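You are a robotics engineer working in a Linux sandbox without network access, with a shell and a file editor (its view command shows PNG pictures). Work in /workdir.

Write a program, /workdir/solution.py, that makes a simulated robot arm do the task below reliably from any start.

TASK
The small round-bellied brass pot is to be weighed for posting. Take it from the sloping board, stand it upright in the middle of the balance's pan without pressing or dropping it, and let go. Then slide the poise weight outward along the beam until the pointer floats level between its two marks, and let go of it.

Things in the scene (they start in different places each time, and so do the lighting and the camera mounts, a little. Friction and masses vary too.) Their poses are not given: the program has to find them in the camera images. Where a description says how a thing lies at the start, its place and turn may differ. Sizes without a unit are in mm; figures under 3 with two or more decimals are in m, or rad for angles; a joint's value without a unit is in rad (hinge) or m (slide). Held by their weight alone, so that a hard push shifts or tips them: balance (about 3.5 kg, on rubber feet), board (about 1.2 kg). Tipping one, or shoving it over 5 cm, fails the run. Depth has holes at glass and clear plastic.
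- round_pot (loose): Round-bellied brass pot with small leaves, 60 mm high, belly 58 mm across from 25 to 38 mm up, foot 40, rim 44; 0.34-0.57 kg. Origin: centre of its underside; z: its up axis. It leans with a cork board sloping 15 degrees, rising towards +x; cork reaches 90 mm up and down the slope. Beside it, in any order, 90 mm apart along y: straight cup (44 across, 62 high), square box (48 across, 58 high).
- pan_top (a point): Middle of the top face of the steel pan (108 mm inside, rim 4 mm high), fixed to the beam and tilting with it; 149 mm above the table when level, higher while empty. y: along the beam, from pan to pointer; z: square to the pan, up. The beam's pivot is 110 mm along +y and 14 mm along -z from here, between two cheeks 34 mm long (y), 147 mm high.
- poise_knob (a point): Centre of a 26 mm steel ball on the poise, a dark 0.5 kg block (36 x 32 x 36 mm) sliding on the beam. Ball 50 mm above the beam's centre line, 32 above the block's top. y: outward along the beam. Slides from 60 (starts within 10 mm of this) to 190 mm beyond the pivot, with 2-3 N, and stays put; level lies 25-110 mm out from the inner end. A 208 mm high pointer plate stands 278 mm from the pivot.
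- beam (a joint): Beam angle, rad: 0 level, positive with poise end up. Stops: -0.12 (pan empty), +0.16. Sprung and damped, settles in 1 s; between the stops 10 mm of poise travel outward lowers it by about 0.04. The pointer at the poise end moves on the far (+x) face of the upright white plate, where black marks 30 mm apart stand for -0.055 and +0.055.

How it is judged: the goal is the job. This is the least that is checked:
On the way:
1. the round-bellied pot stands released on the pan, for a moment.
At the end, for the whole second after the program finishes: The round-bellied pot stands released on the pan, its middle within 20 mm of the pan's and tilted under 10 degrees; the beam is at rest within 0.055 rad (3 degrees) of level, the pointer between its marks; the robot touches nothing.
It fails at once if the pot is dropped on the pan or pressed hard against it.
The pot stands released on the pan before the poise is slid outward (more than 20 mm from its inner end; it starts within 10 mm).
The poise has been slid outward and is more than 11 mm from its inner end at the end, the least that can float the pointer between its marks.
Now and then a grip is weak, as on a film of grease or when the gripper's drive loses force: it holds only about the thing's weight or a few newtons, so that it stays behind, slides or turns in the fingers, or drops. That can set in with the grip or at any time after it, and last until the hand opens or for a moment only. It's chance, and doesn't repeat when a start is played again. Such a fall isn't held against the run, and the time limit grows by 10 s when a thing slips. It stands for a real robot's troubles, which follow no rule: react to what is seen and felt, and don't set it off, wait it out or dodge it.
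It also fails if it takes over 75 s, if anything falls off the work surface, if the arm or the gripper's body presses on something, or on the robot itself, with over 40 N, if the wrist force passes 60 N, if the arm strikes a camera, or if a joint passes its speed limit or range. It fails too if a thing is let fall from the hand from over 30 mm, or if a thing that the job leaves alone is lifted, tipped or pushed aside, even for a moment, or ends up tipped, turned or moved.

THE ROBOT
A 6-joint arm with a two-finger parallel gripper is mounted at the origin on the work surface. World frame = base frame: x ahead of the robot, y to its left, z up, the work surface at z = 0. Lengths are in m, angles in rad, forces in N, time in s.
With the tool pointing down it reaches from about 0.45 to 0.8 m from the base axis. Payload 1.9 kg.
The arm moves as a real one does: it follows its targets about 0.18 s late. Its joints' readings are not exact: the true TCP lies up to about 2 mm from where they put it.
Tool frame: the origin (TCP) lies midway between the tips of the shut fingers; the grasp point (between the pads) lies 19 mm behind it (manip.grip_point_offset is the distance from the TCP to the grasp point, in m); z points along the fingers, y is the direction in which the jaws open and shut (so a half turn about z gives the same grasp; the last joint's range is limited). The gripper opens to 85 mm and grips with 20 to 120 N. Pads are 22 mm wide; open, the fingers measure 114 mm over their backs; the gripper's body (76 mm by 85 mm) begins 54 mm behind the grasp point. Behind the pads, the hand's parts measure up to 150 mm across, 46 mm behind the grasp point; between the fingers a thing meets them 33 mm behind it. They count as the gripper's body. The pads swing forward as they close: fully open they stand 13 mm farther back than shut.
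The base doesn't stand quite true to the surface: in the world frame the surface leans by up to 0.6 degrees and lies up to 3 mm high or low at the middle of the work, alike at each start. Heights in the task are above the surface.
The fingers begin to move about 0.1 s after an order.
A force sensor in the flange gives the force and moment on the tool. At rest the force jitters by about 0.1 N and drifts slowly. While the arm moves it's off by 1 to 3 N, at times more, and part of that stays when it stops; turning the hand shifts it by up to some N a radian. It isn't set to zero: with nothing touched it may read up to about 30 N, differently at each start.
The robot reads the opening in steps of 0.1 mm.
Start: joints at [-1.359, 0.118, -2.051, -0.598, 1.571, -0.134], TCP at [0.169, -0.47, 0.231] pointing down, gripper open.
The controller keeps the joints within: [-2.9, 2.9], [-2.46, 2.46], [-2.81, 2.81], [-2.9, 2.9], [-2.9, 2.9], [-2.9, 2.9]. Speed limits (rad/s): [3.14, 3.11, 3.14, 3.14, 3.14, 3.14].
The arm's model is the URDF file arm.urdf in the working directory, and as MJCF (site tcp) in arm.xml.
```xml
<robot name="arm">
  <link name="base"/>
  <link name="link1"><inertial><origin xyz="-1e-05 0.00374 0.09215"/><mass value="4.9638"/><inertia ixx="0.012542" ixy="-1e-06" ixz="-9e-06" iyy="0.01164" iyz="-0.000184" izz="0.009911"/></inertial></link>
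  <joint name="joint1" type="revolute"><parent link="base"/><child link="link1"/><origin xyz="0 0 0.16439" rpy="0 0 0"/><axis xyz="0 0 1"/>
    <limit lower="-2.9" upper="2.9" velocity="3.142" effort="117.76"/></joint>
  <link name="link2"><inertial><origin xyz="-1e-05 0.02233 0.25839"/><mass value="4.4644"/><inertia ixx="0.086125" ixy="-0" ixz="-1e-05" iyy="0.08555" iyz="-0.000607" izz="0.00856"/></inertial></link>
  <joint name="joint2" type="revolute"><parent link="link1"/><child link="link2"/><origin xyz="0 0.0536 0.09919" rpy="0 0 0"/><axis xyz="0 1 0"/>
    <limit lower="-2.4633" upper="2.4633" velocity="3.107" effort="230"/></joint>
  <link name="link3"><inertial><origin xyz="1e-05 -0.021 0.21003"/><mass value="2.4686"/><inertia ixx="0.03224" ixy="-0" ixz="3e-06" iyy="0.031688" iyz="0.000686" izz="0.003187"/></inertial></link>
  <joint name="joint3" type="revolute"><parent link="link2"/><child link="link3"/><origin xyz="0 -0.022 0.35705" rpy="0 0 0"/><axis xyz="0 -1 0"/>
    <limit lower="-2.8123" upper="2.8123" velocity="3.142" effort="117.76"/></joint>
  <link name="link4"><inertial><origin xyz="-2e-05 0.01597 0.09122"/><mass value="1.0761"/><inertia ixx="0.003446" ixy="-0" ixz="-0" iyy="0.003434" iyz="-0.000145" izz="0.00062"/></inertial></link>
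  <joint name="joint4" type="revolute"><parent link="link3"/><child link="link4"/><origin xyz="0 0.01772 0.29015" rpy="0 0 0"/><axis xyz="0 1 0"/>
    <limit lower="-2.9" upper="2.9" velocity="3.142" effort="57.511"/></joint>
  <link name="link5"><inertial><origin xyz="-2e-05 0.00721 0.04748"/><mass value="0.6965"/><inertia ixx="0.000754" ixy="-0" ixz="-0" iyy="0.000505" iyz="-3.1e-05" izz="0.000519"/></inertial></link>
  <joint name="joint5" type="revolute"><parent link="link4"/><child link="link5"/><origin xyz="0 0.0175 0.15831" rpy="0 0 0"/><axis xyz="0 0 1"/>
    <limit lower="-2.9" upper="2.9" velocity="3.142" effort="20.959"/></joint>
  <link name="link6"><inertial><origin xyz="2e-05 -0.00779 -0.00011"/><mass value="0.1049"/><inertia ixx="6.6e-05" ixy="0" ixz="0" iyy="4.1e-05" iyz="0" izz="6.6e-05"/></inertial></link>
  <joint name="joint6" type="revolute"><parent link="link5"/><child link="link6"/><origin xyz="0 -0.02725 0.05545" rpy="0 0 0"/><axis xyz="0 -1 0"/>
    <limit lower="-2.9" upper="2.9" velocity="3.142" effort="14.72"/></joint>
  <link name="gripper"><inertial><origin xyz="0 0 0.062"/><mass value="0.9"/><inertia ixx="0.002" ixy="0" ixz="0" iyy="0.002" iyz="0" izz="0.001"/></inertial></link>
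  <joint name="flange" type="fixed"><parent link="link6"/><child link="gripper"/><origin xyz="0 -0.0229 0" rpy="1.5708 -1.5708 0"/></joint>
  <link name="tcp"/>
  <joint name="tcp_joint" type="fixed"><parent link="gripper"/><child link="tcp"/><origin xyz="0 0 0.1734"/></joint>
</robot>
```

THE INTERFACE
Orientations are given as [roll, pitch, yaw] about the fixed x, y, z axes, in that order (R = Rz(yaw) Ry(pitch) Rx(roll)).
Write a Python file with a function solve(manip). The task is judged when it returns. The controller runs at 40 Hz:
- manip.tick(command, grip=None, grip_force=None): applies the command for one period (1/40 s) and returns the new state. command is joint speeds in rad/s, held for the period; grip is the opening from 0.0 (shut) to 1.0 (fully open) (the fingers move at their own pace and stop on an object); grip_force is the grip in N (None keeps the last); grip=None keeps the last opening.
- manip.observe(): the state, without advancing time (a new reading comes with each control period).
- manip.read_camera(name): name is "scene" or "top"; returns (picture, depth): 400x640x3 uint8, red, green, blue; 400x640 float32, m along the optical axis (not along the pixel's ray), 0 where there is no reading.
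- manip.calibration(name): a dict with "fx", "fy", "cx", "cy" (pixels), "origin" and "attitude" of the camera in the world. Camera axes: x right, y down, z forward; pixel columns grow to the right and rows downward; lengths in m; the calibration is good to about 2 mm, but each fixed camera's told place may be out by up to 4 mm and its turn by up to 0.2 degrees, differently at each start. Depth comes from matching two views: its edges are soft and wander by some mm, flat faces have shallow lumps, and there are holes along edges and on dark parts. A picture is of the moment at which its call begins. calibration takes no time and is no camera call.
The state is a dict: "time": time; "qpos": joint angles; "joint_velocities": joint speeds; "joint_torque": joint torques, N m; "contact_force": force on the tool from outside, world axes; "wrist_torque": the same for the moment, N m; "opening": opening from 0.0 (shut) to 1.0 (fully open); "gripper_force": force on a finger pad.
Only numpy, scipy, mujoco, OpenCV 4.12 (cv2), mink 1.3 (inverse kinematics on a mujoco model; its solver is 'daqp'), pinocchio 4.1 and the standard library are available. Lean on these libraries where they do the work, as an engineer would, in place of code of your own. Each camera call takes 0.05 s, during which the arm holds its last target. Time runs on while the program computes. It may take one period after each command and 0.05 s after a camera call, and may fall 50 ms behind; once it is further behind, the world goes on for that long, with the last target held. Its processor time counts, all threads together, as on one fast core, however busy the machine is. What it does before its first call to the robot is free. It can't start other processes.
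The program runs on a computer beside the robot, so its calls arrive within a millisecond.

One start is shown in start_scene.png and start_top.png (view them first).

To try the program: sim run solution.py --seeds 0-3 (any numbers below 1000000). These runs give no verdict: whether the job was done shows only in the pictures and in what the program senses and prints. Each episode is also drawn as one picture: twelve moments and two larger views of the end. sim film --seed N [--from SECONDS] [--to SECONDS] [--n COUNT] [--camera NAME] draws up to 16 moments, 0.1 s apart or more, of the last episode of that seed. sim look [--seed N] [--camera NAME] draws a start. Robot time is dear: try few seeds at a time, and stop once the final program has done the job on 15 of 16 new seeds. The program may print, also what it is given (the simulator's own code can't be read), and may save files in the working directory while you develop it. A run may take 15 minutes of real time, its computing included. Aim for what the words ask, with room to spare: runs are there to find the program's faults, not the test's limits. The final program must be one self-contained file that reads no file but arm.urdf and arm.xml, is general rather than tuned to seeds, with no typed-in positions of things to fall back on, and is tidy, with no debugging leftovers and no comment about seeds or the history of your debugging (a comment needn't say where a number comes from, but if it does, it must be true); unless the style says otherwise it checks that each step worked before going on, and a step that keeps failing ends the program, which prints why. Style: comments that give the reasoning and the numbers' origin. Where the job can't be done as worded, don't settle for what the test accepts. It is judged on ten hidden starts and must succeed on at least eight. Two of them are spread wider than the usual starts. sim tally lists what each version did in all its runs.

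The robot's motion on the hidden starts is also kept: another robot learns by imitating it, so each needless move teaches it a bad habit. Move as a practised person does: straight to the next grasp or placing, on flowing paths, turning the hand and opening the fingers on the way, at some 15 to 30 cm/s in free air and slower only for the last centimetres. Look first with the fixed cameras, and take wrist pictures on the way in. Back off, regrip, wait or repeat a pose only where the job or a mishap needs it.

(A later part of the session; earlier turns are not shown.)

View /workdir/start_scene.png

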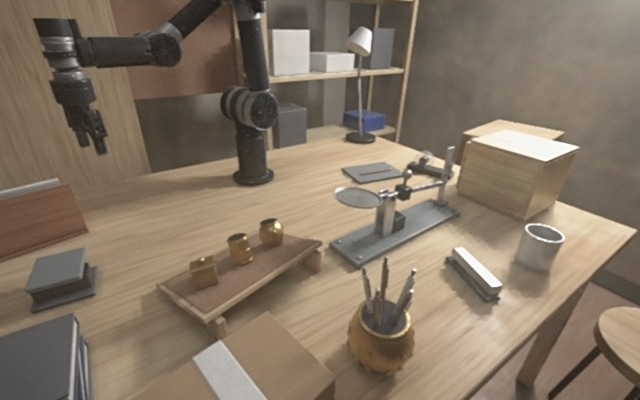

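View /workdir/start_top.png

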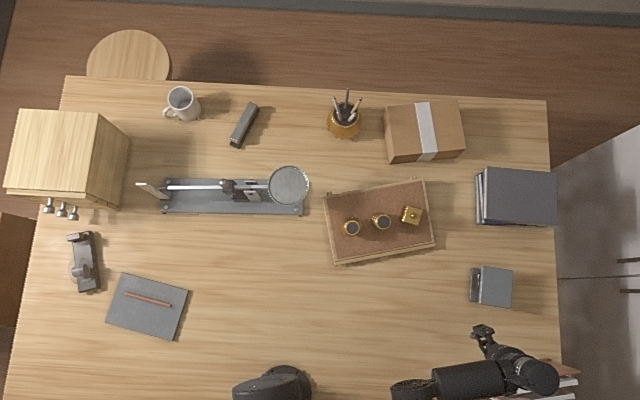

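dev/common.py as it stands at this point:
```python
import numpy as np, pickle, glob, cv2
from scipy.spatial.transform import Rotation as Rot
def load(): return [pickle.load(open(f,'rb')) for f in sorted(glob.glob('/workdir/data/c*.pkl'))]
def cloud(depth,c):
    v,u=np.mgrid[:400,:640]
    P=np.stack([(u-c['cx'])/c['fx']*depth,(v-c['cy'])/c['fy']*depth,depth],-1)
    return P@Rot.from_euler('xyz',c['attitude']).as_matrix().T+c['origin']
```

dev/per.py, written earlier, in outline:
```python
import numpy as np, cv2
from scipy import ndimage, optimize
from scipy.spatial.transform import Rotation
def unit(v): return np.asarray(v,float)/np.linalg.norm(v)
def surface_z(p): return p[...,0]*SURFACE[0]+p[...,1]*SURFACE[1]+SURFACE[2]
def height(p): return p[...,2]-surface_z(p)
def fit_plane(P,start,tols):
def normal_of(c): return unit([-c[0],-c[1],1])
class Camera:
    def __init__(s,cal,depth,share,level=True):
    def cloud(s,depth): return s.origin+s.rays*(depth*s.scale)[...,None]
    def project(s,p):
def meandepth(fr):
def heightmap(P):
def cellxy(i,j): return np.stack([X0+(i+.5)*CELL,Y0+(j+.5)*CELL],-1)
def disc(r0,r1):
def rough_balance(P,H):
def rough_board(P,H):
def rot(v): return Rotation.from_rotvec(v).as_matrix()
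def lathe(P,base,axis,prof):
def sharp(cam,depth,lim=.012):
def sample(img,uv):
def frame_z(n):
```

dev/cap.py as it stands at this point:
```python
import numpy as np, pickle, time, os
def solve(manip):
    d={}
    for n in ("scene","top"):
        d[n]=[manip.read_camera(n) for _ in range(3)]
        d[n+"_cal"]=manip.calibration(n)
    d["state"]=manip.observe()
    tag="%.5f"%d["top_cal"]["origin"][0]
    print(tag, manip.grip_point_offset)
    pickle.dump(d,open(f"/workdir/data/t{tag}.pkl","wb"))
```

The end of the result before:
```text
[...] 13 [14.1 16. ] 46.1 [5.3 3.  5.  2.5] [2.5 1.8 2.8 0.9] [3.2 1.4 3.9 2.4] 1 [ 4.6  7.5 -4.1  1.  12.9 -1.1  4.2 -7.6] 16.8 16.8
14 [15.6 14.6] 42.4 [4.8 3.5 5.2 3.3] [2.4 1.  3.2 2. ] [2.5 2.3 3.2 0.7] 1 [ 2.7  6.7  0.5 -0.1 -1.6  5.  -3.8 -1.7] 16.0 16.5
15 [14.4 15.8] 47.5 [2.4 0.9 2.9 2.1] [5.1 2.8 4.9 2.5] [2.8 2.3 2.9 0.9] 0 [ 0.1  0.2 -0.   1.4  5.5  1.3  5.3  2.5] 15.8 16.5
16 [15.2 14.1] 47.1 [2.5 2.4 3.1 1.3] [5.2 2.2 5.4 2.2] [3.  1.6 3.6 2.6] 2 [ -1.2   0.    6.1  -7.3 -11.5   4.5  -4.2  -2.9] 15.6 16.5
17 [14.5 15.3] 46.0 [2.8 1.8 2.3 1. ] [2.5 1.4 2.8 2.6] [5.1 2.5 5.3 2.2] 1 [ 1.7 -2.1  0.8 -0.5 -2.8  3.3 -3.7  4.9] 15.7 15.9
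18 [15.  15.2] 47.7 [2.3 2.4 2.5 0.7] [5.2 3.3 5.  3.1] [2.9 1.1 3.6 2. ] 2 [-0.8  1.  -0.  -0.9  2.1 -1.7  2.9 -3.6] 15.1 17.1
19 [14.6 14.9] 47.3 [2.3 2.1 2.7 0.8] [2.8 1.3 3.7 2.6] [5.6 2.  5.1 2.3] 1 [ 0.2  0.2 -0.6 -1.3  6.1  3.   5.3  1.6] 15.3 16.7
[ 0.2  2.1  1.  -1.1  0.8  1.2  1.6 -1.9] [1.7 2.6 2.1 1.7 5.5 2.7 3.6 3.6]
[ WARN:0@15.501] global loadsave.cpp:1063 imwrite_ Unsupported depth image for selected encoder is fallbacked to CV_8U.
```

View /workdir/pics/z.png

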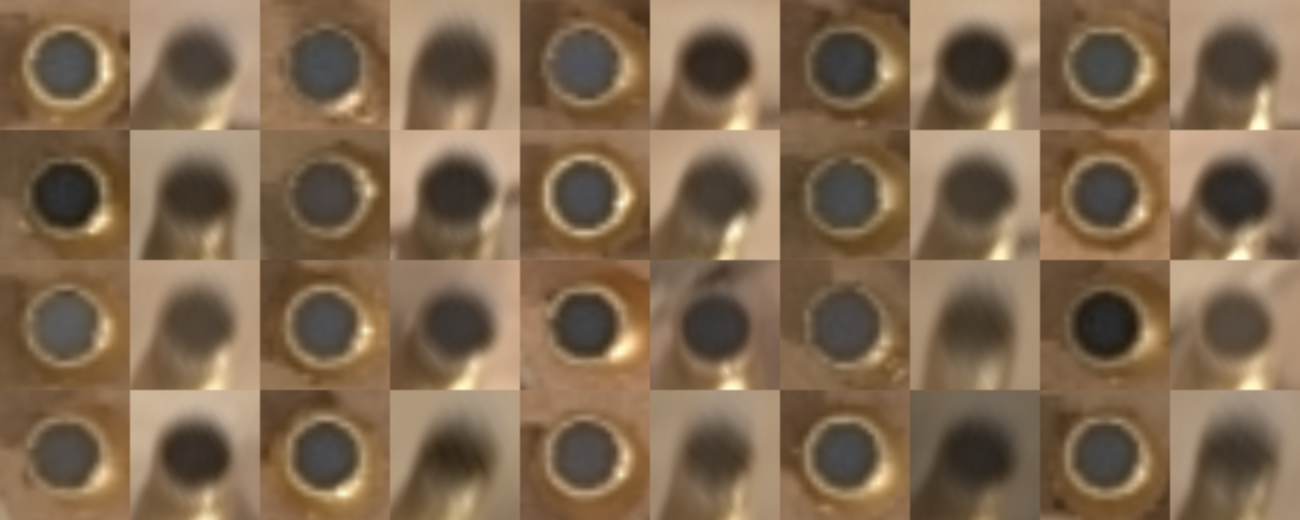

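```bash
cd /workdir/dev; cat >> per.py <<'E'
def balance_frame(pivot_xy,yaw):
    n=normal_of(SURFACE); y=np.array([-np.sin(yaw),np.cos(yaw),0]); y=unit(y-n*(y@n))
    p=np.r_[pivot_xy,0.]; p[2]=surface_z(p)+.135
    return p,np.c_[np.cross(y,n),y,n]
def on_beam(p,R,th,local): return p+np.asarray(local)@(R@rot([th,0,0])).T
E
cat > v6.py <<'E'
from common import *; from per import *
D=load(); tiles=[];E=[];t2=[]
for k,d in enumerate(D):
    C={};P={};S={};RGB={};DE={}
    for n,sh,lim in(("top",.8,.03),("scene",.35,.015)):
        dep=meandepth(d[n]);DE[n]=dep;C[n]=Camera(d[n+'_cal'],dep,sh);cl=C[n].cloud(dep);P[n]=cl[dep>0];S[n]=cl[sharp(C[n],dep,lim)];RGB[n]=np.mean([f[0] for f in d[n]],0).astype(np.float32)
    H=heightmap(P['top']); c,yaw,_=rough_balance(P['top'],H)
    p,R=balance_frame(c+.1075*np.array([-np.sin(yaw),np.cos(yaw)]),yaw)
    g=np.mgrid[-70:71,-180:320].transpose(1,2,0)*.001
    z=np.where(g[...,1]<-.05,.018,.004)
    uv=C['top'].project(on_beam(p,R,-.12,np.dstack([g,z])))
    hh=np.where(DE['top']>0,height(C['top'].cloud(DE['top'])),np.nan).astype(np.float32)
    a=sample(RGB['top'],uv)[...,::-1].astype(np.uint8); b=sample(hh,uv); bb=cv2.applyColorMap(np.clip(np.nan_to_num(b)/.23*255,0,255).astype(np.uint8),cv2.COLORMAP_TURBO); bb[np.isnan(b)]=0
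    g=np.mgrid[100:-41:-1,-180:320].transpose(1,2,0)*.001
    uv=C['scene'].project(on_beam(p,R,0,np.dstack([0*z,g[...,1],g[...,0]])))
    a2=sample(RGB['scene'],uv)[...,::-1].astype(np.uint8)
    tiles.append(np.hstack([a,bb,a2]))
cv2.imwrite('../pics/z.png',cv2.resize(np.vstack([tiles[i] for i in (0,1,3,5,6,14,15,18)]),None,fx=1.3,fy=1.3))
E
python v6.py
```

View /workdir/pics/z.png

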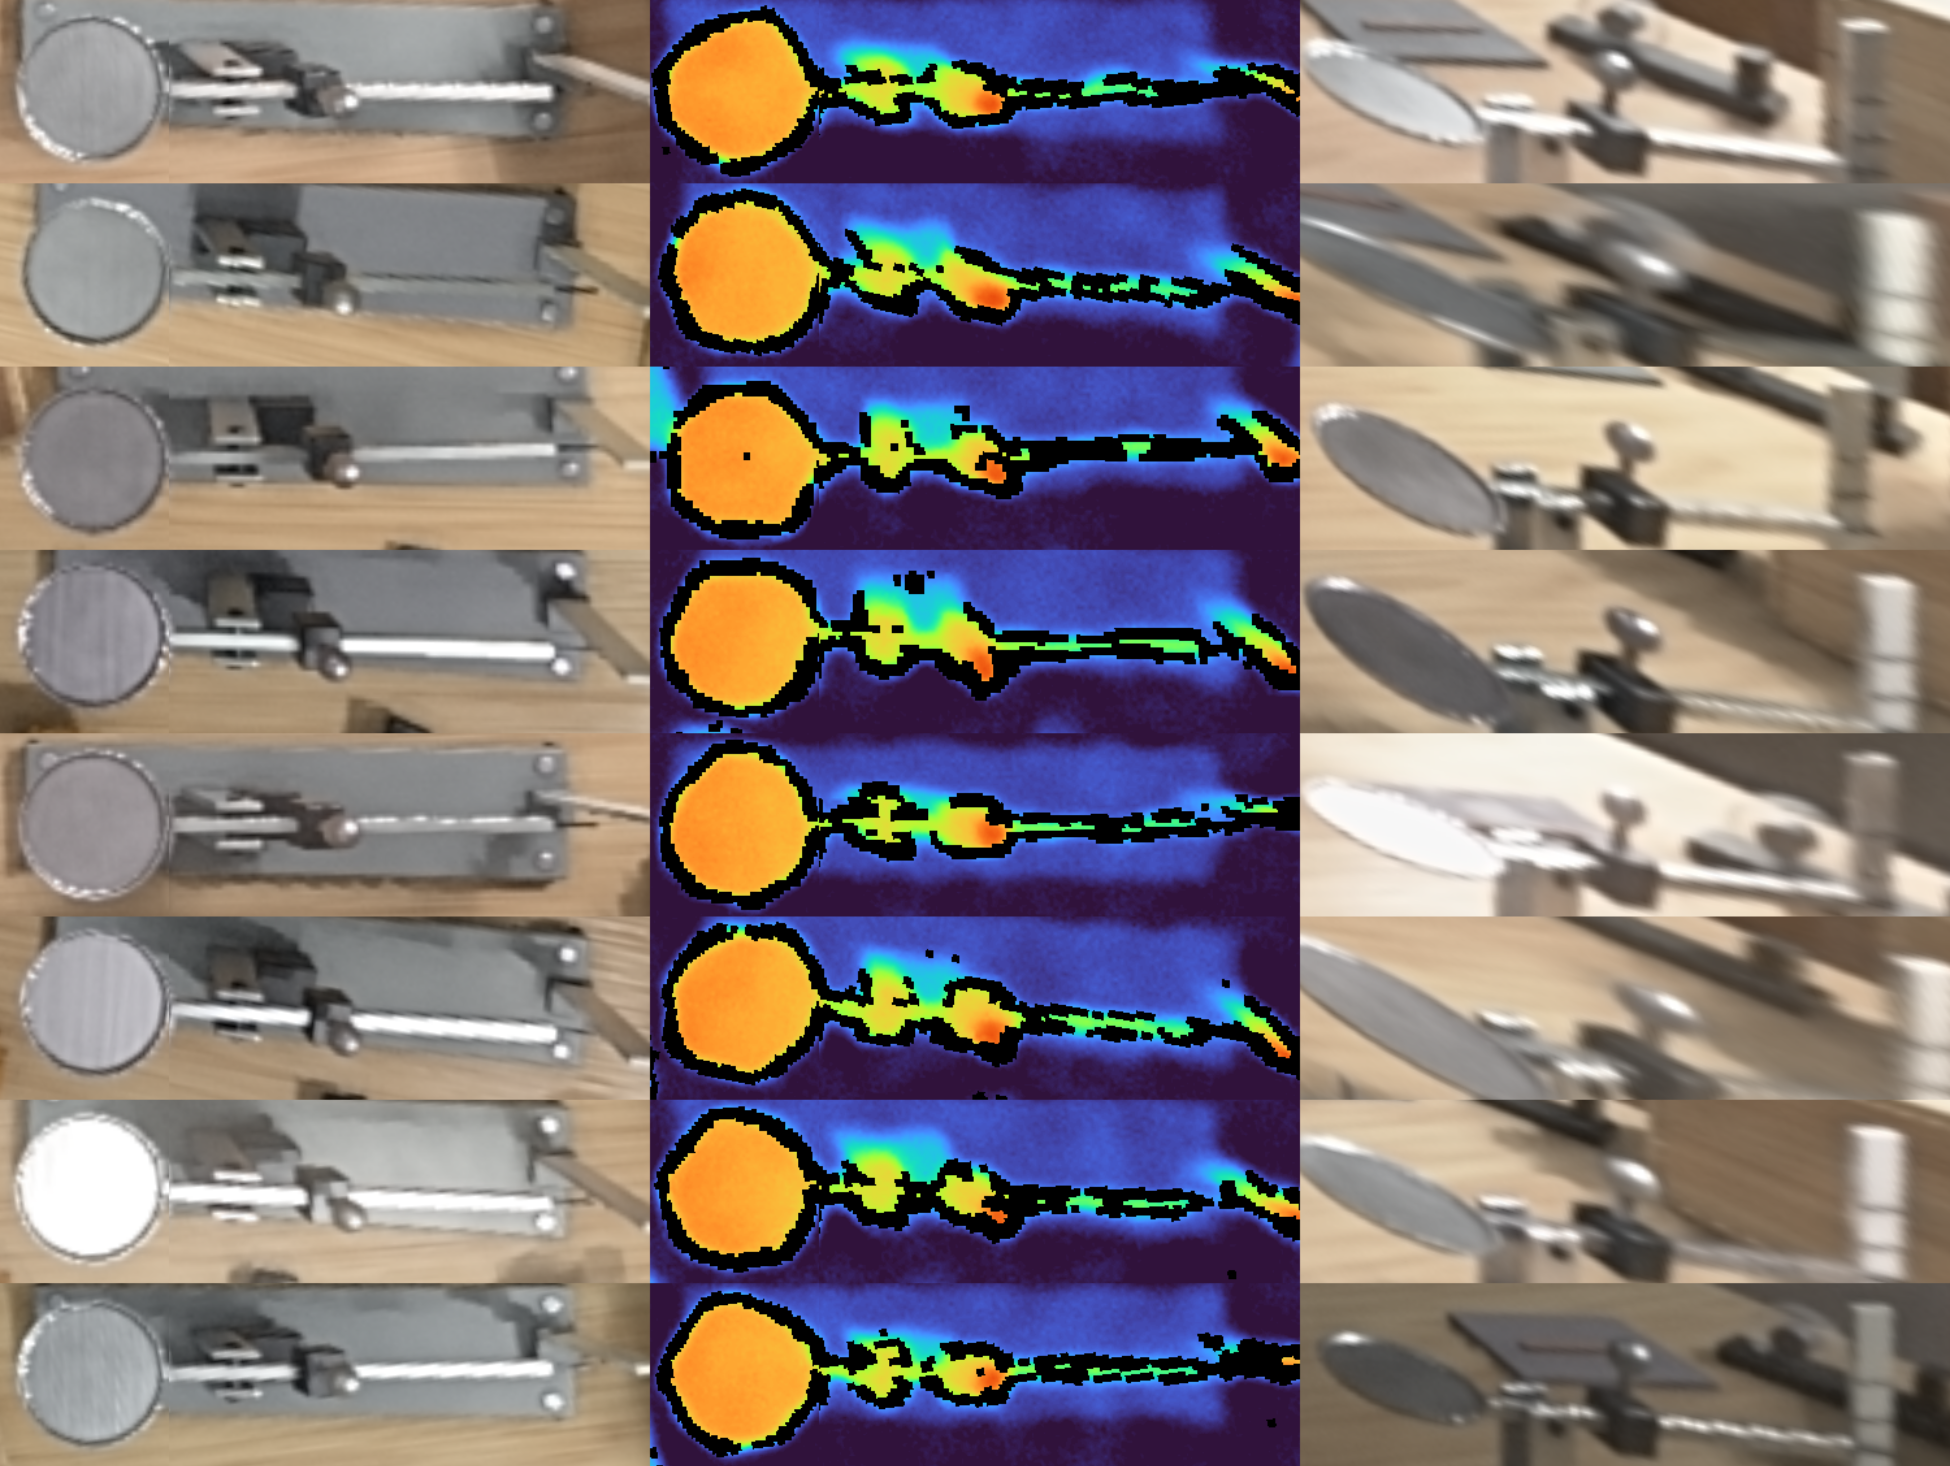

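```bash
cd /workdir/dev; cat >> per.py <<'E'
def outline(cam,rgb,c,F,radius,shifts):
    """score for each shift (n,3) of a circle"""
    a=np.linspace(0,2*np.pi,48,endpoint=False); out=np.c_[np.cos(a),np.sin(a)]@F[:,:2].T
    ring=lambda r: sample(rgb,cam.project(c+shifts[:,None]+out*r))
    return np.sqrt(np.linalg.norm(ring(radius+.002)-ring(radius-.002),axis=-1)).mean(1)
def peak(x,s,frac=.7):
    w=np.maximum(s-(np.median(s)+frac*(s.max()-np.median(s))),0); return w@x/w.sum()
def raised(cam,depth,pts):
    uv=cam.project(pts); want=(pts-cam.origin)@cam.R[:,2]
    d=cv2.remap(depth.astype(np.float32),uv[...,0].astype(np.float32),uv[...,1].astype(np.float32),cv2.INTER_NEAREST)*cam.scale
    return np.where(d>0,np.clip(1.5-np.abs(d-want)/.06,0,1),.7)
def beam_angle(cam,depth,p,R,r0=.13):
    th=np.arange(-.24,.28,.004)[:,None]; r=np.arange(r0,.245,.002)
    pts=p+(r*np.cos(th))[...,None]*R[:,1]+(r*np.sin(th))[...,None]*R[:,2]
    s=ndimage.gaussian_filter1d(raised(cam,depth,pts).mean(1),2); return peak(th[:,0],s,.4),s.max()
E
cat > v7.py <<'E'
from common import *; from per import *
D=load(); tiles=[];E=[];t2=[]
for k,d in enumerate(D):
    C={};P={};S={};RGB={};DE={}
    for n,sh,lim in(("top",.8,.03),("scene",.35,.015)):
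        dep=meandepth(d[n]);DE[n]=dep;C[n]=Camera(d[n+'_cal'],dep,sh);cl=C[n].cloud(dep);P[n]=cl[dep>0];S[n]=cl[sharp(C[n],dep,lim)];RGB[n]=np.mean([f[0] for f in d[n]],0).astype(np.float32)
    H=heightmap(P['top']); c,yaw,_=rough_balance(P['top'],H)
    p,R=balance_frame(c+.1075*np.array([-np.sin(yaw),np.cos(yaw)]),yaw)
    Rb=R@rot([-.12,0,0]); pan=on_beam(p,R,-.12,[0,-.11,.017])
    g=np.mgrid[-14:15,-14:15].reshape(2,-1).T*.001@Rb[:,:2].T
    pc={};pd={}
    for n in C:
        pc[n]=pan+peak(g,outline(C[n],RGB[n],pan,Rb,.057,g),.8)
        G=np.mgrid[-80:81:2,-80:81:2].transpose(1,2,0)*.001@Rb[:,:2].T; cc=pc['top']
        for _ in range(3):
            w=raised(C[n],DE[n],cc+G)*(np.linalg.norm(G,axis=-1)<.075); cc=cc+(w[...,None]*G).sum((0,1))/w.sum()
        pd[n]=cc
    ys=yaw+np.arange(-.12,.12,.002); r=np.arange(.24,.35,.002)
    y0=yaw
    pts=np.array([on_beam(*balance_frame(pc['top'][:2]+.1072*np.array([-np.sin(a),np.cos(a)]),a),-.12,np.c_[0*r,r-.11,0*r+.002]) for a in ys])
    yaw=peak(ys,ndimage.gaussian_filter1d(raised(C['top'],DE['top'],pts).mean(1),2),.4)
    p,R=balance_frame(pc['top'][:2]+.1072*np.array([-np.sin(yaw),np.cos(yaw)]),yaw)
    kn=[]
    for n in C:
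        c0=on_beam(p,R,-.12,[0,.065,.05])+pc[n]-pc['top']; F=frame_z(unit(c0-C[n].origin)); s=np.arange(-15,16)*.001
        sh=np.array([R@rot([-.12,0,0])@[a,b,0] for a in(-.002,-.001,0,.001,.002) for b in s])
        kn.append(65+1000*peak(s,outline(C[n],RGB[n],c0,F,.013,sh).reshape(5,-1).max(0),.7))
    th=[beam_angle(C['scene'],f[1],p+pc['scene']-pc['top'],R)[0] for f in d['scene']]
    e=np.r_[((pd['top']-pc['top'])@R)[:2]*1000,((pd['scene']-pc['scene'])@R)[:2]*1000,((pc['scene']-pc['top'])@R)[:2]*1000,((pd['scene']-pc['top'])@R)[:2]*1000,np.degrees(yaw-y0),kn,np.array(th)*1000];E.append(e);print(k,e.round(1))
print(np.mean(E,0).round(1),np.std(E,0).round(1),sep='\n')
E
python -c "
import numpy as np; np.set_printoptions(linewidth=200,suppress=True); exec(open('v7.py').read())"
```

```text
0 [   0.8    0.9   -3.8    6.3    3.    -5.1   -0.8    1.3   -0.3   60.7   63.1 -119.3 -118.3 -113. ]
1 [  2.1   0.2  -7.9  13.8   8.1 -12.3   0.3   1.5  -2.7  61.4  61.4 -82.2 -94.6 -98.9]
2 [ -0.5   2.2  -5.5   5.7   5.5  -2.   -0.    3.7   1.1  64.7  57.2 -95.5 -93.  -99. ]
3 [   0.6    2.4   -2.8    3.9    4.5   -1.9    1.7    1.9    1.7   69.6   69.4 -113.3 -115.2 -121.4]
4 [  0.8   2.9  -6.2   3.1   8.6  -0.9   2.4   2.2  -1.5  51.   60.3 -77.4 -85.6 -76. ]
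5 [   1.8    2.7   -0.8    5.4    5.7    0.8    4.9    6.2   -1.7   62.8   63.2 -109.5 -102.3 -105.7]
6 [  -0.5   -1.4   -1.5    4.7    1.6   -1.     0.2    3.6    0.    58.8   57.4 -120.7 -113.9 -115.7]
7 [  -1.     2.     1.7   -0.9    4.5    5.2    6.2    4.3   -0.1   61.8   63.3 -140.4 -134.8 -131.2]
8 [   0.6    2.4   -0.     0.1    1.9    7.3    1.8    7.4   -1.4   67.9   61.3 -112.2 -117.3 -121.2]
9 [   1.3    1.5   -5.     6.4   -1.7   -3.8   -6.7    2.6    0.6   68.5   70.2 -114.4  -96.   -97.8]
10 [ -0.    2.6  -6.1   3.8   2.7   8.1  -3.3  11.8   0.2  67.4  63.9 -94.4 -88.6 -86.2]
11 [   1.5    4.2   -9.1    2.6   12.4   -4.     3.4   -1.4    0.1   61.8   53.   -98.4 -108.7  -92. ]
12 [   3.4    1.6    2.8   -1.4   -0.7    3.4    2.1    2.    -1.9   68.    72.2 -118.7 -120.7 -125.1]
13 [  2.7   1.   -9.4   5.3   8.2  -5.9  -1.3  -0.6  -4.2  65.3  65.6 -86.2 -87.  -80.8]
14 [   0.7    1.    -2.2    7.1    7.3  -10.8    5.2   -3.7   -3.7   68.    69.3 -103.2 -123.1 -109.8]
15 [  3.1   0.7  -7.7   4.1  10.8  -8.9   3.1  -4.8  -2.6  68.5  62.6 -82.7 -74.3 -85.3]
16 [  -0.4    0.5    2.8    0.9    9.4   -2.4   12.2   -1.5    1.    61.5   62.1 -106.1 -110.4 -104.1]
17 [  -2.     2.9    2.     1.2    3.8    0.     5.8    1.2   -0.3   63.2   63.  -123.4 -115.3 -113.2]
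18 [  1.    1.5  -7.3   2.8   9.2   1.9   1.9   4.6   0.3  61.4  63.5 -83.1 -81.7 -97.3]
19 [   3.4    1.3   -5.4    3.5    9.6   -3.5    4.2    0.     0.    63.    53.2  -99.3  -94.6 -104.9]
[   1.     1.6   -3.6    3.9    5.7   -1.8    2.2    2.1   -0.8   63.8   62.8 -104.  -103.8 -103.9]
[ 1.5  1.2  3.9  3.3  3.8  5.3  3.8  3.7  1.6  4.3  5.  16.3 15.8 14.8]
```

```bash
cd /workdir; cat > solution.py <<'E'
"""Weigh the round brass pot: board -> pan, then slide the poise until the beam floats level."""
import os

import cv2
import mink
import mujoco
import numpy as np
from scipy import ndimage, optimize
from scipy.spatial.transform import Rotation

cv2.setNumThreads(1)

DT = 1 / 40
LAG = 0.18
UP = np.array([0.0, 0.0, 1.0])
SURFACE = np.array([0.0048, 0.0, -0.0053])

POT = np.array([(0, 0.020), (0.012, 0.026), (0.025, 0.029), (0.038, 0.029), (0.060, 0.022)])
CUP = np.array([(0, 0.022), (0.062, 0.022)])
POT_HEIGHT, BELLY = 0.060, 0.058
SLOPE = np.tan(np.radians(15))
PIVOT_HEIGHT = 0.135
PAN = np.array([0.0, -0.110, 0.014])
KNOB_UP, KNOB = 0.050, 0.026
POISE_IN, POISE_OUT = 0.060, 0.190
POISE_WEIGHT = 0.5 * 9.81
EMPTY, LOADED = -0.12, 0.16
RAD_PER_M = 4.0
JAW = 0.085
FLANGE = 0.1734


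class Failure(Exception):
    pass


def unit(v):
    return np.asarray(v, float) / np.linalg.norm(v)


def turn(rotvec):
    return Rotation.from_rotvec(rotvec).as_matrix()


def axes(y, z):
    z = unit(z)
    x = unit(np.cross(y, z))
    return np.c_[x, np.cross(z, x), z]


def plane_z(plane, p):
    return plane[0] * p[..., 0] + plane[1] * p[..., 1] + plane[2]


def plane_normal(plane):
    return unit([-plane[0], -plane[1], 1])


def height(p):
    return p[..., 2] - plane_z(SURFACE, p)


def fit_plane(points, plane, tolerances):
    design = np.c_[points[:, :2], np.ones(len(points))]
    for tolerance in tolerances:
        near = np.abs(points[:, 2] - design @ plane) < tolerance
        plane = np.linalg.lstsq(design[near], points[near, 2], rcond=None)[0]
    return plane


def peak(places, scores, cut):
    floor = np.median(scores)
    weights = np.maximum(scores - floor - cut * (scores.max() - floor), 0) + 1e-12
    return weights @ places / weights.sum()


def grid(half, step):
    line = np.arange(-half, half + step / 2, step)
    return np.stack(np.meshgrid(line, line, indexing="ij"), -1)


class Camera:
    def __init__(self, manip, name, scale_share, edge_step):
        self.manip, self.name, self.edge_step = manip, name, edge_step
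        cal = manip.calibration(name)
        self.focal, self.centre = np.array([cal["fx"], cal["fy"]]), np.array([cal["cx"], cal["cy"]])
        self.origin = np.array(cal["origin"], float)
        self.rot = Rotation.from_euler("xyz", cal["attitude"]).as_matrix()
        self.scale = 1.0
        self.shoot(2)
        v, u = np.indices(self.depth.shape)
        self.pixels = np.dstack([(np.dstack([u, v]) - self.centre) / self.focal, np.ones(u.shape)])
        p = self.points(every=4)
        table = fit_plane(p[(p[:, 0] > 0.2) & (p[:, 0] < 0.9) & (abs(p[:, 1]) < 0.5)],
                          SURFACE, (0.025, 0.012, 0.006, 0.005))
        self.rot = turn(np.cross(plane_normal(table), plane_normal(SURFACE))) @ self.rot
        seen, told = self.origin[2] - plane_z(table, self.origin), height(self.origin)
        self.scale += scale_share * (told - seen) / seen
        self.origin[2] += seen * self.scale - told

    def shoot(self, count=1):
        frames = [self.manip.read_camera(self.name) for _ in range(count)]
        self.rgb = sum(f[0].astype(np.float32) for f in frames) / count
        readings = sum((f[1] > 0).astype(np.float32) for f in frames)
        self.depth = sum(f[1] for f in frames) / np.maximum(readings, 1)

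    def points(self, every=1, sharp=False):
        keep = self.depth > 0
        if sharp:
            box = np.ones((3, 3), np.uint8)
            keep &= cv2.dilate(self.depth, box) - cv2.erode(np.where(keep, self.depth, np.inf), box) < self.edge_step
        pick = np.s_[::every, ::every]
        keep = keep[pick]
        return self.origin + self.pixels[pick][keep] * self.depth[pick][keep][:, None] @ (self.scale * self.rot.T)

    def sample(self, image, points, mode=cv2.INTER_LINEAR):
        local = (points - self.origin) @ self.rot
        uv = local[..., :2] / local[..., 2:] * self.focal + self.centre
        return cv2.remap(image, uv.astype(np.float32), None, mode)

    def occupied(self, points):
        depth = self.sample(self.depth, points, cv2.INTER_NEAREST) * self.scale
        miss = np.abs(depth - (points - self.origin) @ self.rot[:, 2])
        return np.where(depth > 0, np.clip(1.5 - miss / 0.06, 0, 1), 0.7)

    def outline(self, centres, frame, radius):
        angles = np.linspace(0, 2 * np.pi, 48, endpoint=False)
        out = np.c_[np.cos(angles), np.sin(angles)] @ frame[:, :2].T
        inner, outer = (self.sample(self.rgb, centres[:, None] + out * (radius + d)) for d in (-0.002, 0.002))
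        return np.sqrt(np.linalg.norm(outer - inner, axis=-1)).mean(1)


class HeightMap:
    CELL, CORNER, SHAPE = 0.003, np.array([0.15, -0.65]), (280, 430)

    def __init__(self, points):
        cells = np.floor((points[:, :2] - self.CORNER) / self.CELL).astype(int)
        inside = ((cells >= 0) & (cells < self.SHAPE)).all(1)
        raw = np.full(self.SHAPE, -1, np.float32)
        np.maximum.at(raw, tuple(cells[inside].T), height(points[inside]).astype(np.float32))
        self.h = np.where(raw > -1, raw, cv2.dilate(raw, np.ones((3, 3), np.uint8)))
        self.xy = self.CORNER + (np.indices(self.SHAPE).transpose(1, 2, 0) + 0.5) * self.CELL

    def share(self, mask, inner, outer):
        radius = np.linalg.norm(grid(np.ceil(outer / self.CELL) * self.CELL, self.CELL), axis=-1)
        ring = ((radius >= inner) & (radius <= outer)).astype(np.float32)
        return cv2.filter2D(mask.astype(np.float32), -1, ring / ring.sum())


class Balance:
    def __init__(self, top, scene, relief):
        self.scene = scene
        pan_height = PIVOT_HEIGHT + (turn([EMPTY, 0, 0]) @ PAN)[2]
        score = relief.share(abs(relief.h - pan_height) < 0.016, 0, 0.048) - relief.share(relief.h > 0.12, 0.066, 0.085)
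        if score.max() < 0.6:
            raise Failure("the balance's pan is not in sight")
        centre = relief.xy.reshape(-1, 2)[score.argmax()]
        away = relief.xy[(relief.h > 0.09) & (relief.h < 0.21)] - centre
        away = away[abs(np.linalg.norm(away, axis=1) - 0.14) < 0.06]
        yaws = np.radians(np.arange(-180, 180, 2))
        votes = (np.cos(np.arctan2(-away[:, :1], away[:, 1:]) - yaws) > np.cos(0.1)).sum(0)
        yaw = yaws[votes.argmax()]
        self.put(centre, yaw)

        rim, frame = self.point(EMPTY, PAN + [0, 0, 0.003]), self.frame(EMPTY)
        centres = rim + grid(0.014, 0.001).reshape(-1, 2) @ frame[:, :2].T
        by_top = peak(centres, top.outline(centres, frame, 0.057), 0.8)
        disc = grid(0.076, 0.002) @ frame[:, :2].T
        by_scene = by_top
        for _ in range(3):
            weights = scene.occupied(by_scene + disc) * (np.linalg.norm(disc, axis=-1) < 0.075)
            by_scene = by_scene + (weights[..., None] * disc).sum((0, 1)) / weights.sum()

        yaws = yaw + np.arange(-0.16, 0.16, 0.004)
        beam, lines = np.outer(np.arange(0.13, 0.24, 0.002), [0, 1, 0]), []
        for trial in yaws:
            self.put(by_top[:2], trial)
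            lines.append(self.point(EMPTY, beam))
        yaw = peak(yaws, ndimage.gaussian_filter1d(top.occupied(np.array(lines)).mean(1), 1), 0.4)
        centre = 0.6 * by_top + 0.4 * by_scene
        self.put(centre[:2], yaw)
        self.scene_shift = by_scene - centre

        places = np.arange(POISE_IN, POISE_IN + 0.0101, 0.001)
        seen = []
        for camera, shift in ((top, by_top - centre), (scene, self.scene_shift)):
            knobs = np.array([self.knob(EMPTY, s) + shift for s in places])
            facing = axes(UP + [1, 0, 0], knobs[0] - camera.origin)
            seen.append(peak(places, np.max([camera.outline(knobs + side * self.rot[:, 0], facing, KNOB / 2)
                                             for side in (-0.002, 0, 0.002)], 0), 0.3))
        self.poise = float(np.mean(seen))
        self.bias = 0.0
        self.bias = self.angle_in_picture() - EMPTY

    def put(self, pan_xy, yaw):
        self.rot = axes([-np.sin(yaw), np.cos(yaw), 0], plane_normal(SURFACE))
        self.pivot = np.r_[pan_xy, 0] - self.frame(EMPTY) @ PAN
        self.pivot[2] = plane_z(SURFACE, self.pivot) + PIVOT_HEIGHT

    def frame(self, angle):
        return self.rot @ turn([angle, 0, 0])

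    def point(self, angle, local):
        return self.pivot + np.asarray(local) @ self.frame(angle).T

    def knob(self, angle, poise):
        return self.point(angle, [0, poise, KNOB_UP])

    def angle_in_picture(self):
        angles = np.arange(-0.24, 0.28, 0.004)
        rays = np.c_[np.cos(angles), np.sin(angles)] @ self.rot[:, 1:].T
        reach = np.arange(min(max(self.poise + 0.05, 0.16), 0.21), 0.245, 0.002)
        lines = self.pivot + self.scene_shift + rays[:, None] * reach[:, None]
        scores = ndimage.gaussian_filter1d(self.scene.occupied(lines).mean(1), 2)
        return peak(angles, scores, 0.4) - self.bias

    def read(self, count=1):
        self.scene.shoot(count)
        return self.angle_in_picture()


def lathe_distance(points, base, axis, profile):
    offsets = points - base
    along = offsets @ axis
    side = np.linalg.norm(offsets - along[:, None] * axis, axis=1) - np.interp(along, *profile.T)
    end = np.maximum(along - profile[-1, 0], -along)
    return np.where((side > 0) & (end > 0), np.hypot(side, end), np.maximum(side, end))


def fit_standing(points, base, axis, profile):
    along = (points - base) @ axis
    points = points[(along > 0.012) & (along < 0.075)]
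    points = points[np.linalg.norm(np.cross(points - base, axis), axis=1) < 0.042]
    if len(points) < 30:
        return base, np.inf
    across = axes([0, 1, 0], axis)[:, :2]
    fit = optimize.least_squares(lambda x: lathe_distance(points, base + across @ x, axis, profile),
                                 [0, 0], loss="soft_l1", f_scale=0.002, x_scale=0.01, xtol=1e-3)
    return base + across @ fit.x, np.minimum(abs(fit.fun), 0.008).mean()


def find_mouth(camera, centre, axis):
    across = axes([0, 1, 0], axis)[:, :2]
    patch = grid(0.032, 0.001)
    radius = np.linalg.norm(patch, axis=-1)
    for _ in range(3):
        colour = camera.sample(camera.rgb, centre + patch @ across.T)
        warmth = colour[..., 0] - colour[..., 2] / 2
        dark = np.percentile(warmth[radius < 0.015], 25)
        brass = max(np.percentile(warmth[(radius > 0.018) & (radius < 0.03)], 40), dark + 1)
        mask = np.clip(3 * ((dark + brass) / 2 - warmth) / (brass - dark) + 0.5, 0, 1).astype(np.float32)
        mask = cv2.morphologyEx(mask, cv2.MORPH_OPEN, cv2.getStructuringElement(cv2.MORPH_ELLIPSE, (11, 11)))
        mask *= radius < 0.026
        centre = centre + across @ (patch * mask[..., None]).sum((0, 1)) / max(mask.sum(), 1)
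    return centre, np.sqrt(mask.sum() / np.pi) / 1000


def find_board(relief, clouds):
    seen = (relief.h > -1).astype(np.float32)
    smooth = cv2.GaussianBlur(relief.h * seen, (0, 0), 2.5) / np.maximum(cv2.GaussianBlur(seen, (0, 0), 2.5), 1e-3)
    gradient = np.dstack(np.gradient(smooth, relief.CELL))

    def largest(mask):
        labels, count = ndimage.label(ndimage.binary_opening(mask, iterations=2))
        if not count:
            raise Failure("the sloping board is not in sight")
        return labels == np.bincount(labels.ravel())[1:].argmax() + 1

    low = (smooth > 0.015) & (smooth < 0.12)
    ramp = largest(low & (abs(np.linalg.norm(gradient, axis=-1) - SLOPE) < 0.12))
    rise = SLOPE * unit(np.median(gradient[ramp], axis=0))
    plane = np.r_[rise, np.median(smooth[ramp] - relief.xy[ramp] @ rise)]
    plane = fit_plane(np.c_[relief.xy[ramp], relief.h[ramp]], plane, (0.01, 0.006))
    near = np.linalg.norm(relief.xy - relief.xy[ramp].mean(0), axis=-1) < 0.25
    cork = largest(low & near & (abs(smooth - plane_z(plane, relief.xy)) < 0.007))
    sides = axes(np.cross(UP, np.r_[plane[:2], 0]), UP)[:2, :2]
    middle = sides @ np.percentile(relief.xy[cork] @ sides, [1, 99], axis=0).mean(0)
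    planes = []
    for points in clouds:
        local = abs((points[:, :2] - middle) @ sides)
        bare = (local[:, 0] > 0.04) & (local[:, 0] < 0.075) & (local[:, 1] < 0.125)
        planes.append(fit_plane(points[bare], plane + SURFACE, (0.012, 0.006, 0.004)))
    plane = np.mean(planes, 0)
    uphill = unit(plane[:2] - SURFACE[:2])
    normal = plane_normal(np.r_[SLOPE * uphill + SURFACE[:2], 0])
    return np.r_[middle, plane_z(plane, middle)], axes(np.cross(UP, np.r_[uphill, 0]), normal)


def find_pot_on_board(top, scene, relief):
    above, beside = top.points(sharp=True), scene.points(sharp=True)
    middle, board = find_board(relief, (above, beside))
    normal = board[:, 2]
    local = (top.points() - middle) @ board
    local = local[(abs(local[:, 0]) < 0.08) & (abs(local[:, 1]) < 0.16) & (abs(local[:, 2] - 0.055) < 0.02)]
    beside = beside[np.linalg.norm(beside - middle, axis=1) < 0.2]
    things = []
    for slot in (-0.09, 0, 0.09):
        own = local[abs(local[:, 1] - slot) < 0.045]
        if len(own) < 30:
            raise Failure("the three things on the board are not all in sight")
        things.append((np.percentile(own[:, 2], 70), middle + board[:, :2] @ own[:, :2].mean(0)))
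    fits = []
    for _, base in sorted(things, key=lambda thing: thing[0])[1:]:
        (place, as_pot), (_, as_cup) = (fit_standing(beside, base, normal, shape) for shape in (POT, CUP))
        fits.append((as_pot - as_cup, base, place))
    _, base, by_scene = min(fits, key=lambda fit: fit[0])
    mouth, radius = find_mouth(top, base + POT_HEIGHT * normal, normal)
    by_top = mouth - POT_HEIGHT * normal
    print("fits", [round(f[0] * 1000, 1) for f in fits], round(radius * 1000, 1), ((by_top - by_scene) * 1000).round(1))
    return (by_top + by_scene) / 2, board


class Arm:
    def __init__(self, manip):
        self.manip = manip
        folder = os.path.dirname(os.path.abspath(__file__)) if "__file__" in globals() else "."
        path = os.path.join(folder, "arm.xml")
        self.model = mujoco.MjModel.from_xml_path(path if os.path.exists(path) else "arm.xml")
        self.config = mink.Configuration(self.model)
        self.task = mink.FrameTask("tcp", "site", position_cost=1.0, orientation_cost=0.3)
        self.limits = [mink.ConfigurationLimit(self.model, min_distance_from_limits=0.03)]
        self.state = manip.observe()
        self.q = np.array(self.state["qpos"], float)
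        self.pos, self.rot = self.forward(self.q)

    def forward(self, q):
        self.config.update(q)
        pose = self.config.get_transform_frame_to_world("tcp", "site")
        return pose.translation(), pose.rotation().as_matrix()

    def inverse(self, pos, rot, q, steps=2):
        self.config.update(q)
        self.task.set_target(mink.SE3.from_rotation_and_translation(mink.SO3.from_matrix(rot), pos))
        for _ in range(steps):
            self.config.integrate_inplace(mink.solve_ik(self.config, [self.task], 1.0, "daqp", 1e-5, limits=self.limits), 1.0)
        return self.config.q

    @property
    def gap(self):
        return self.state["opening"] * JAW

    def step(self, pos, rot, gap=None, force=None):
        speed = (self.inverse(pos, rot, self.q) - self.q) / DT
        speed /= max(1.0, abs(speed).max() / 2.4)
        self.q = self.q + speed * DT
        self.pos, self.rot = pos, rot
        self.state = self.manip.tick(speed, None if gap is None else gap / JAW, force)

    def hold(self, seconds, gap=None, force=None):
        states = []
        for _ in range(max(1, round(seconds / DT))):
            self.step(self.pos, self.rot, gap, force)
            states.append(self.state)
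        return states

    def fingers(self, gap, force=None):
        self.hold(0.15, gap, force)
        for _ in range(60):
            before = self.gap
            self.hold(2 * DT)
            if abs(self.gap - before) < 0.0003:
                break

    def route(self, corners, rot, turning=(0.0, 1.0), speed=0.28, end_speed=0.0, slow=(0.0, 0.0), blend=0.06):
        corners = np.array([self.pos, *corners])
        pieces, t = [corners[:1]], np.linspace(0, 1, 24)[:, None]
        for a, b, c in zip(corners, corners[1:], corners[2:]):
            into, out = (b + (p - b) * min(share, blend / max(np.linalg.norm(p - b), 1e-9))
                         for p, share in ((a, 0.75 if len(pieces) == 1 else 0.5), (c, 0.5)))
            pieces.append((1 - t) ** 2 * into + 2 * t * (1 - t) * b + t ** 2 * out)
        path = np.vstack(pieces + [corners[-1:]])
        run = np.r_[0, np.cumsum(np.linalg.norm(np.diff(path, axis=0), axis=1))]
        length = max(run[-1], 1e-5)
        s = np.linspace(0, length, 300)
        path = np.c_[[np.interp(s, run, column) for column in path.T]].T
        swing = Rotation.from_matrix(rot @ self.rot.T).as_rotvec()
        x = np.clip((s / length - turning[0]) / (turning[1] - turning[0]), 0, 1)
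        turned = x * x * (3 - 2 * x)
        bend = np.linalg.norm(np.gradient(np.gradient(path, s, axis=0), s, axis=0), axis=1)
        limit = np.minimum(speed, 1.6 / (np.gradient(turned, s) * np.linalg.norm(swing) + 1e-9))
        limit = np.minimum(limit, np.sqrt(1.2 / (bend + 1e-9)))
        limit[s > length - slow[0]] = np.minimum(limit, slow[1])[s > length - slow[0]]
        limit[0], limit[-1] = 0.0, end_speed
        gain = 2 * 0.7 * s[1]
        for i in range(1, len(s)):
            limit[i] = min(limit[i], np.sqrt(limit[i - 1] ** 2 + gain))
        for i in range(len(s) - 2, -1, -1):
            limit[i] = min(limit[i], np.sqrt(limit[i + 1] ** 2 + gain))
        times = np.r_[0, np.cumsum(2 * s[1] / (limit[1:] + limit[:-1]))]
        ticks = np.linspace(0, times[-1], int(np.ceil(times[-1] / DT)) + 1)[1:]
        places = np.c_[[np.interp(ticks, times, column) for column in path.T]].T
        rots = turn(np.outer(np.interp(ticks, times, turned), swing)) @ self.rot
        return list(zip(places, rots))

    def move(self, *args, **kwargs):
        for pos, rot in self.route(*args, **kwargs):
            self.step(pos, rot)

    def nearer(self, rot):
        flipped = rot * [-1, -1, 1]
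        return rot if np.trace(rot.T @ self.rot) > np.trace(flipped.T @ self.rot) else flipped


def wrench(states):
    return (np.mean([s["contact_force"] for s in states], 0), np.mean([s["wrist_torque"] for s in states], 0))


def solve(manip):
    arm = Arm(manip)
    top, scene = Camera(manip, "top", 0.8, 0.03), Camera(manip, "scene", 0.35, 0.015)
    relief = HeightMap(top.points())
    balance = Balance(top, scene, relief)
    base, board = find_pot_on_board(top, scene, relief)
    print("t", manip.observe()["time"], "pot", base.round(4), "pivot", balance.pivot.round(4), "poise", round(balance.poise, 4), "bias", round(balance.bias, 3))
    normal = board[:, 2]
    rot = arm.nearer(axes(board[:, 0], -normal))
    grasp = base + 0.015 * normal
    arm.move([grasp + 0.13 * normal, grasp], rot, turning=(0, 0.75), slow=(0.03, 0.1), blend=0.07)
    arm.hold(0.1)
    arm.fingers(0.0, 50)
    print("t", arm.state["time"], "gap", arm.gap, arm.state["gripper_force"])

    def hand(angle, tilt):
        frame = balance.frame(tilt)
        return balance.point(angle, PAN) + 0.015 * frame[:, 2], arm.nearer(axes(frame[:, 0], -frame[:, 2]))

    touch, upright = hand(EMPTY, 0.0)
    lift = grasp + 0.05 * normal
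    over = touch + 0.05 * UP
    rise = np.r_[lift[:2] + 0.2 * (over - lift)[:2], over[2] + 0.005]
    arm.move([lift, rise, over, touch + 0.004 * UP], upright, turning=(0.1, 0.8), slow=(0.015, 0.05), end_speed=0.035, blend=0.05)
    angle, offset, looks = EMPTY - 0.004 / 0.11, 0.0, [-0.06, 0.06]
    while angle + offset < 0.13:
        angle = min(angle + 0.3 * DT, 0.13 - offset + 1e-9)
        arm.step(*hand(angle, np.clip((angle + offset + 0.05) * 0.13 / 0.18, 0, 0.13)))
        if looks and angle + offset > looks[0]:
            looks.pop(0)
            tcp, r = arm.forward(arm.state["qpos"])
            nominal = (0.014 - (tcp + 0.015 * r[:, 2] - balance.pivot) @ balance.rot[:, 2]) / 0.11
            seen = balance.read()
            print("look", round(nominal, 3), round(seen, 3))
            if seen > EMPTY + 0.03:
                offset = seen - nominal
    arm.hold(0.3)
    angle = balance.read(2)
    before = wrench(arm.hold(0.15))
    arm.fingers(JAW)
    after = wrench(arm.hold(0.1))
    force, torque = before[0] - after[0], before[1] - after[1]
    flange = arm.pos - FLANGE * arm.rot[:, 2]
    moment = (torque + np.cross(flange - balance.pivot, force)) @ balance.rot[:, 0]
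    shift = moment / POISE_WEIGHT + angle / RAD_PER_M
    print("t", arm.state["time"], "angle", round(angle, 3), "F", force.round(2), "T", torque.round(3), "M", round(moment, 3), "shift", round(shift, 4))
    angle = min(shift * RAD_PER_M, LOADED)
    down = balance.rot[:, 2] * -0.012
    knob = balance.knob(angle, balance.poise) + down
    rot = axes(balance.rot[:, 1], -balance.rot[:, 2])
    rot = min((rot, rot * [-1, -1, 1]), key=lambda r: abs(arm.inverse(knob, r, arm.q, 10)[5]))
    out = arm.pos - 0.095 * arm.rot[:, 2]
    for pos, r in arm.route([out, knob + 0.06 * UP, knob], rot, turning=(0.1, 0.85), slow=(0.02, 0.08), blend=0.04):
        arm.step(pos, r, 0.055 if np.linalg.norm((pos - out)[:2]) > 0.04 else None)
    for attempt in range(4):
        arm.fingers(KNOB + 0.003, 20)
        print("gap", arm.gap, arm.state["gripper_force"])
        goal = float(np.clip(balance.poise + shift, POISE_IN + 0.015, POISE_OUT - 0.005))
        arm.move([balance.knob(0, goal + np.sign(shift) * 0.0015) + down], rot, speed=0.08, slow=(0.008, 0.03))
        balance.poise = goal
        arm.hold(0.2)
        arm.hold(0.9, 0.05)
        angle = balance.read(2)
        print("t", arm.state["time"], "poise", round(goal, 4), "angle", round(angle, 3))
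        if abs(angle) < 0.025:
            break
        shift = angle / RAD_PER_M
    arm.move([arm.pos + 0.08 * UP], rot)
    arm.hold(0.2)
    print("final", balance.read(2))
E
cat > dev/rec.py <<'E'
import sys, pickle, importlib.util, numpy as np, traceback
spec=importlib.util.spec_from_file_location("sol","/workdir/solution.py"); sol=importlib.util.module_from_spec(spec); spec.loader.exec_module(sol)
class Rec:
    def __init__(s,m): s.m=m; s.log=[]; s.frames=[]; s.grip_point_offset=m.grip_point_offset; s.last=None
    def tick(s,c,grip=None,grip_force=None):
        st=s.m.tick(c,grip,grip_force); s.log.append(dict(st,cmd=np.array(c),grip=grip)); s.last=st; return st
    def observe(s): s.last=s.m.observe(); return s.last
    def calibration(s,n): return s.m.calibration(n)
    def read_camera(s,n):
        f=s.m.read_camera(n); s.frames.append((n,s.last,f)); return f
def solve(m):
    r=Rec(m)
    try: sol.solve(r)
    except Exception: traceback.print_exc(file=sys.stdout)
    finally:
        try:
            for n in ("scene","scene","top"): r.read_camera(n)
        finally:
            cal={n:m.calibration(n) for n in("top","scene")}; tag="%.5f"%cal["top"]["origin"][0]; print("TAG",tag)
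            pickle.dump(dict(log=r.log,frames=r.frames,cal=cal),open(f"/workdir/data/t{tag}.pkl","wb"))
E
cat > dev/go.sh <<'E'
cd /workdir; sim run ${2:-dev/rec.py} --seeds $1 > dev/last.log; cat dev/last.log | tee -a dev/all.log; python - <<'P'
import re,os
t=open('/workdir/dev/last.log').read()
for b in re.split(r'(?m)^seed ',t)[1:]:
    m=re.search(r'TAG (\S+)',b)
    if m: os.rename(f'/workdir/data/t{m[1]}.pkl',f'/workdir/data/r{int(b.split(":")[0]):03d}.pkl')
P
E
cat > dev/off.py <<'E'
import sys,time; sys.path.insert(0,'/workdir'); from common import *; import solution as S
class M:
    def __init__(s,d): s.d=d; s.k={'top':0,'scene':0}
    def calibration(s,n): return s.d[n+'_cal']
    def read_camera(s,n): s.k[n]+=1; return s.d[n][(s.k[n]-1)%3]
    def observe(s): return s.d['state']
if __name__=="__main__":
  for k,d in enumerate(load()):
    m=M(d);t=time.process_time();top, scene = S.Camera(m, "top", 0.8, 0.03), S.Camera(m, "scene", 0.35, 0.015);t1=time.process_time()
    r=S.HeightMap(top.points());b=S.Balance(top,scene,r);t2=time.process_time();p,B=S.find_pot_on_board(top,scene,r)
    print(k,p.round(3),b.pivot.round(3),round(b.poise,4),round(b.bias,3),np.round([t1-t,t2-t1,time.process_time()-t2],2))
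E
cd dev; OMP_NUM_THREADS=1 OPENBLAS_NUM_THREADS=1 python off.py
```

```text
fits [np.float64(-1.0), np.float64(1.6)] 15.6 [4.8 2.4 1.2]
0 [ 0.53  -0.211  0.046] [0.56  0.164 0.132] 0.0611 -0.009 [0.1  0.15 0.16]
fits [np.float64(1.2), np.float64(-0.9)] 15.6 [2.  4.9 0.6]
1 [ 0.453 -0.152  0.045] [0.562 0.192 0.132] 0.0612 0.011 [0.05 0.12 0.17]
fits [np.float64(-1.0), np.float64(1.2)] 15.5 [3.7 0.5 1. ]
2 [ 0.566 -0.337  0.047] [0.544 0.126 0.132] 0.0629 0.016 [0.08 0.14 0.19]
fits [np.float64(-1.2), np.float64(1.1)] 15.4 [ 0.3 -1.8 -0. ]
3 [ 0.582 -0.341  0.046] [ 0.626 -0.003  0.133] 0.0672 -0.002 [0.04 0.11 0.15]
fits [np.float64(1.0), np.float64(-1.2)] 15.0 [0.3 1.5 0.1]
4 [ 0.543 -0.339  0.046] [0.571 0.104 0.132] 0.0669 0.024 [0.04 0.09 0.18]
fits [np.float64(-1.2), np.float64(0.8)] 15.9 [-2.5  0.  -0.7]
5 [ 0.465 -0.343  0.046] [0.682 0.022 0.133] 0.0617 0.008 [0.05 0.15 0.18]
fits [np.float64(-0.9), np.float64(1.3)] 15.4 [2.4 2.5 0.8]
6 [ 0.538 -0.33   0.046] [0.465 0.185 0.132] 0.0607 0.007 [0.04 0.1  0.14]
fits [np.float64(-1.2), np.float64(1.3)] 15.0 [-1.8 -1.4 -0.4]
7 [ 0.551 -0.247  0.046] [0.576 0.127 0.132] 0.0615 -0.002 [0.05 0.11 0.14]
fits [np.float64(-1.3), np.float64(1.6)] 15.5 [ 0.4 -5.4 -0.1]
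8 [ 0.564 -0.31   0.046] [0.492 0.161 0.132] 0.0624 0.013 [0.04 0.14 0.2 ]
fits [np.float64(-0.9), np.float64(1.7)] 15.3 [9.  1.3 2.3]
9 [ 0.636 -0.257  0.046] [0.606 0.12  0.133] 0.0682 -0.007 [0.06 0.15 0.22]
fits [np.float64(-0.8), np.float64(1.3)] 15.4 [ 1.8 -6.3  0.4]
10 [ 0.52  -0.26   0.046] [0.556 0.122 0.132] 0.068 0.006 [0.06 0.15 0.21]
fits [np.float64(-1.1), np.float64(0.9)] 15.0 [1.1 2.8 0.3]
11 [ 0.604 -0.167  0.046] [0.527 0.151 0.132] 0.0614 -0.005 [0.07 0.15 0.2 ]
fits [np.float64(-1.1), np.float64(1.1)] 15.7 [ 0.7 -2.  -0.1]
12 [ 0.638 -0.318  0.046] [0.572 0.193 0.132] 0.0683 0.011 [0.05 0.13 0.16]
fits [np.float64(-0.9), np.float64(0.9)] 15.5 [3.6 1.2 1. ]
13 [ 0.399 -0.186  0.044] [0.639 0.139 0.133] 0.0656 0.009 [0.05 0.15 0.19]
fits [np.float64(-0.9), np.float64(1.5)] 16.0 [-0.7  4.7  0.4]
14 [ 0.587 -0.272  0.046] [0.661 0.085 0.133] 0.066 -0.007 [0.07 0.15 0.19]
fits [np.float64(-1.1), np.float64(1.5)] 15.8 [5.1 2.5 1.5]
15 [ 0.554 -0.306  0.046] [0.664 0.136 0.133] 0.0675 0.008 [0.06 0.13 0.15]
fits [np.float64(-1.0), np.float64(1.2)] 15.6 [-5.1 -3.2 -1.4]
16 [ 0.427 -0.14   0.046] [0.463 0.217 0.132] 0.0617 0.021 [0.04 0.1  0.13]
fits [np.float64(-1.1), np.float64(0.8)] 15.7 [-1.8  2.9 -0.8]
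17 [ 0.397 -0.369  0.045] [0.543 0.118 0.132] 0.0619 0.008 [0.05 0.14 0.19]
fits [np.float64(-0.9), np.float64(1.6)] 15.1 [ 2.2 -3.   0.4]
18 [ 0.524 -0.181  0.045] [0.517 0.08  0.132] 0.0635 0.015 [0.06 0.15 0.19]
fits [np.float64(-1.2), np.float64(1.3)] 15.3 [5.1 1.5 1.1]
19 [ 0.41  -0.305  0.045] [0.451 0.206 0.132] 0.062 0.015 [0.05 0.15 0.19]
```

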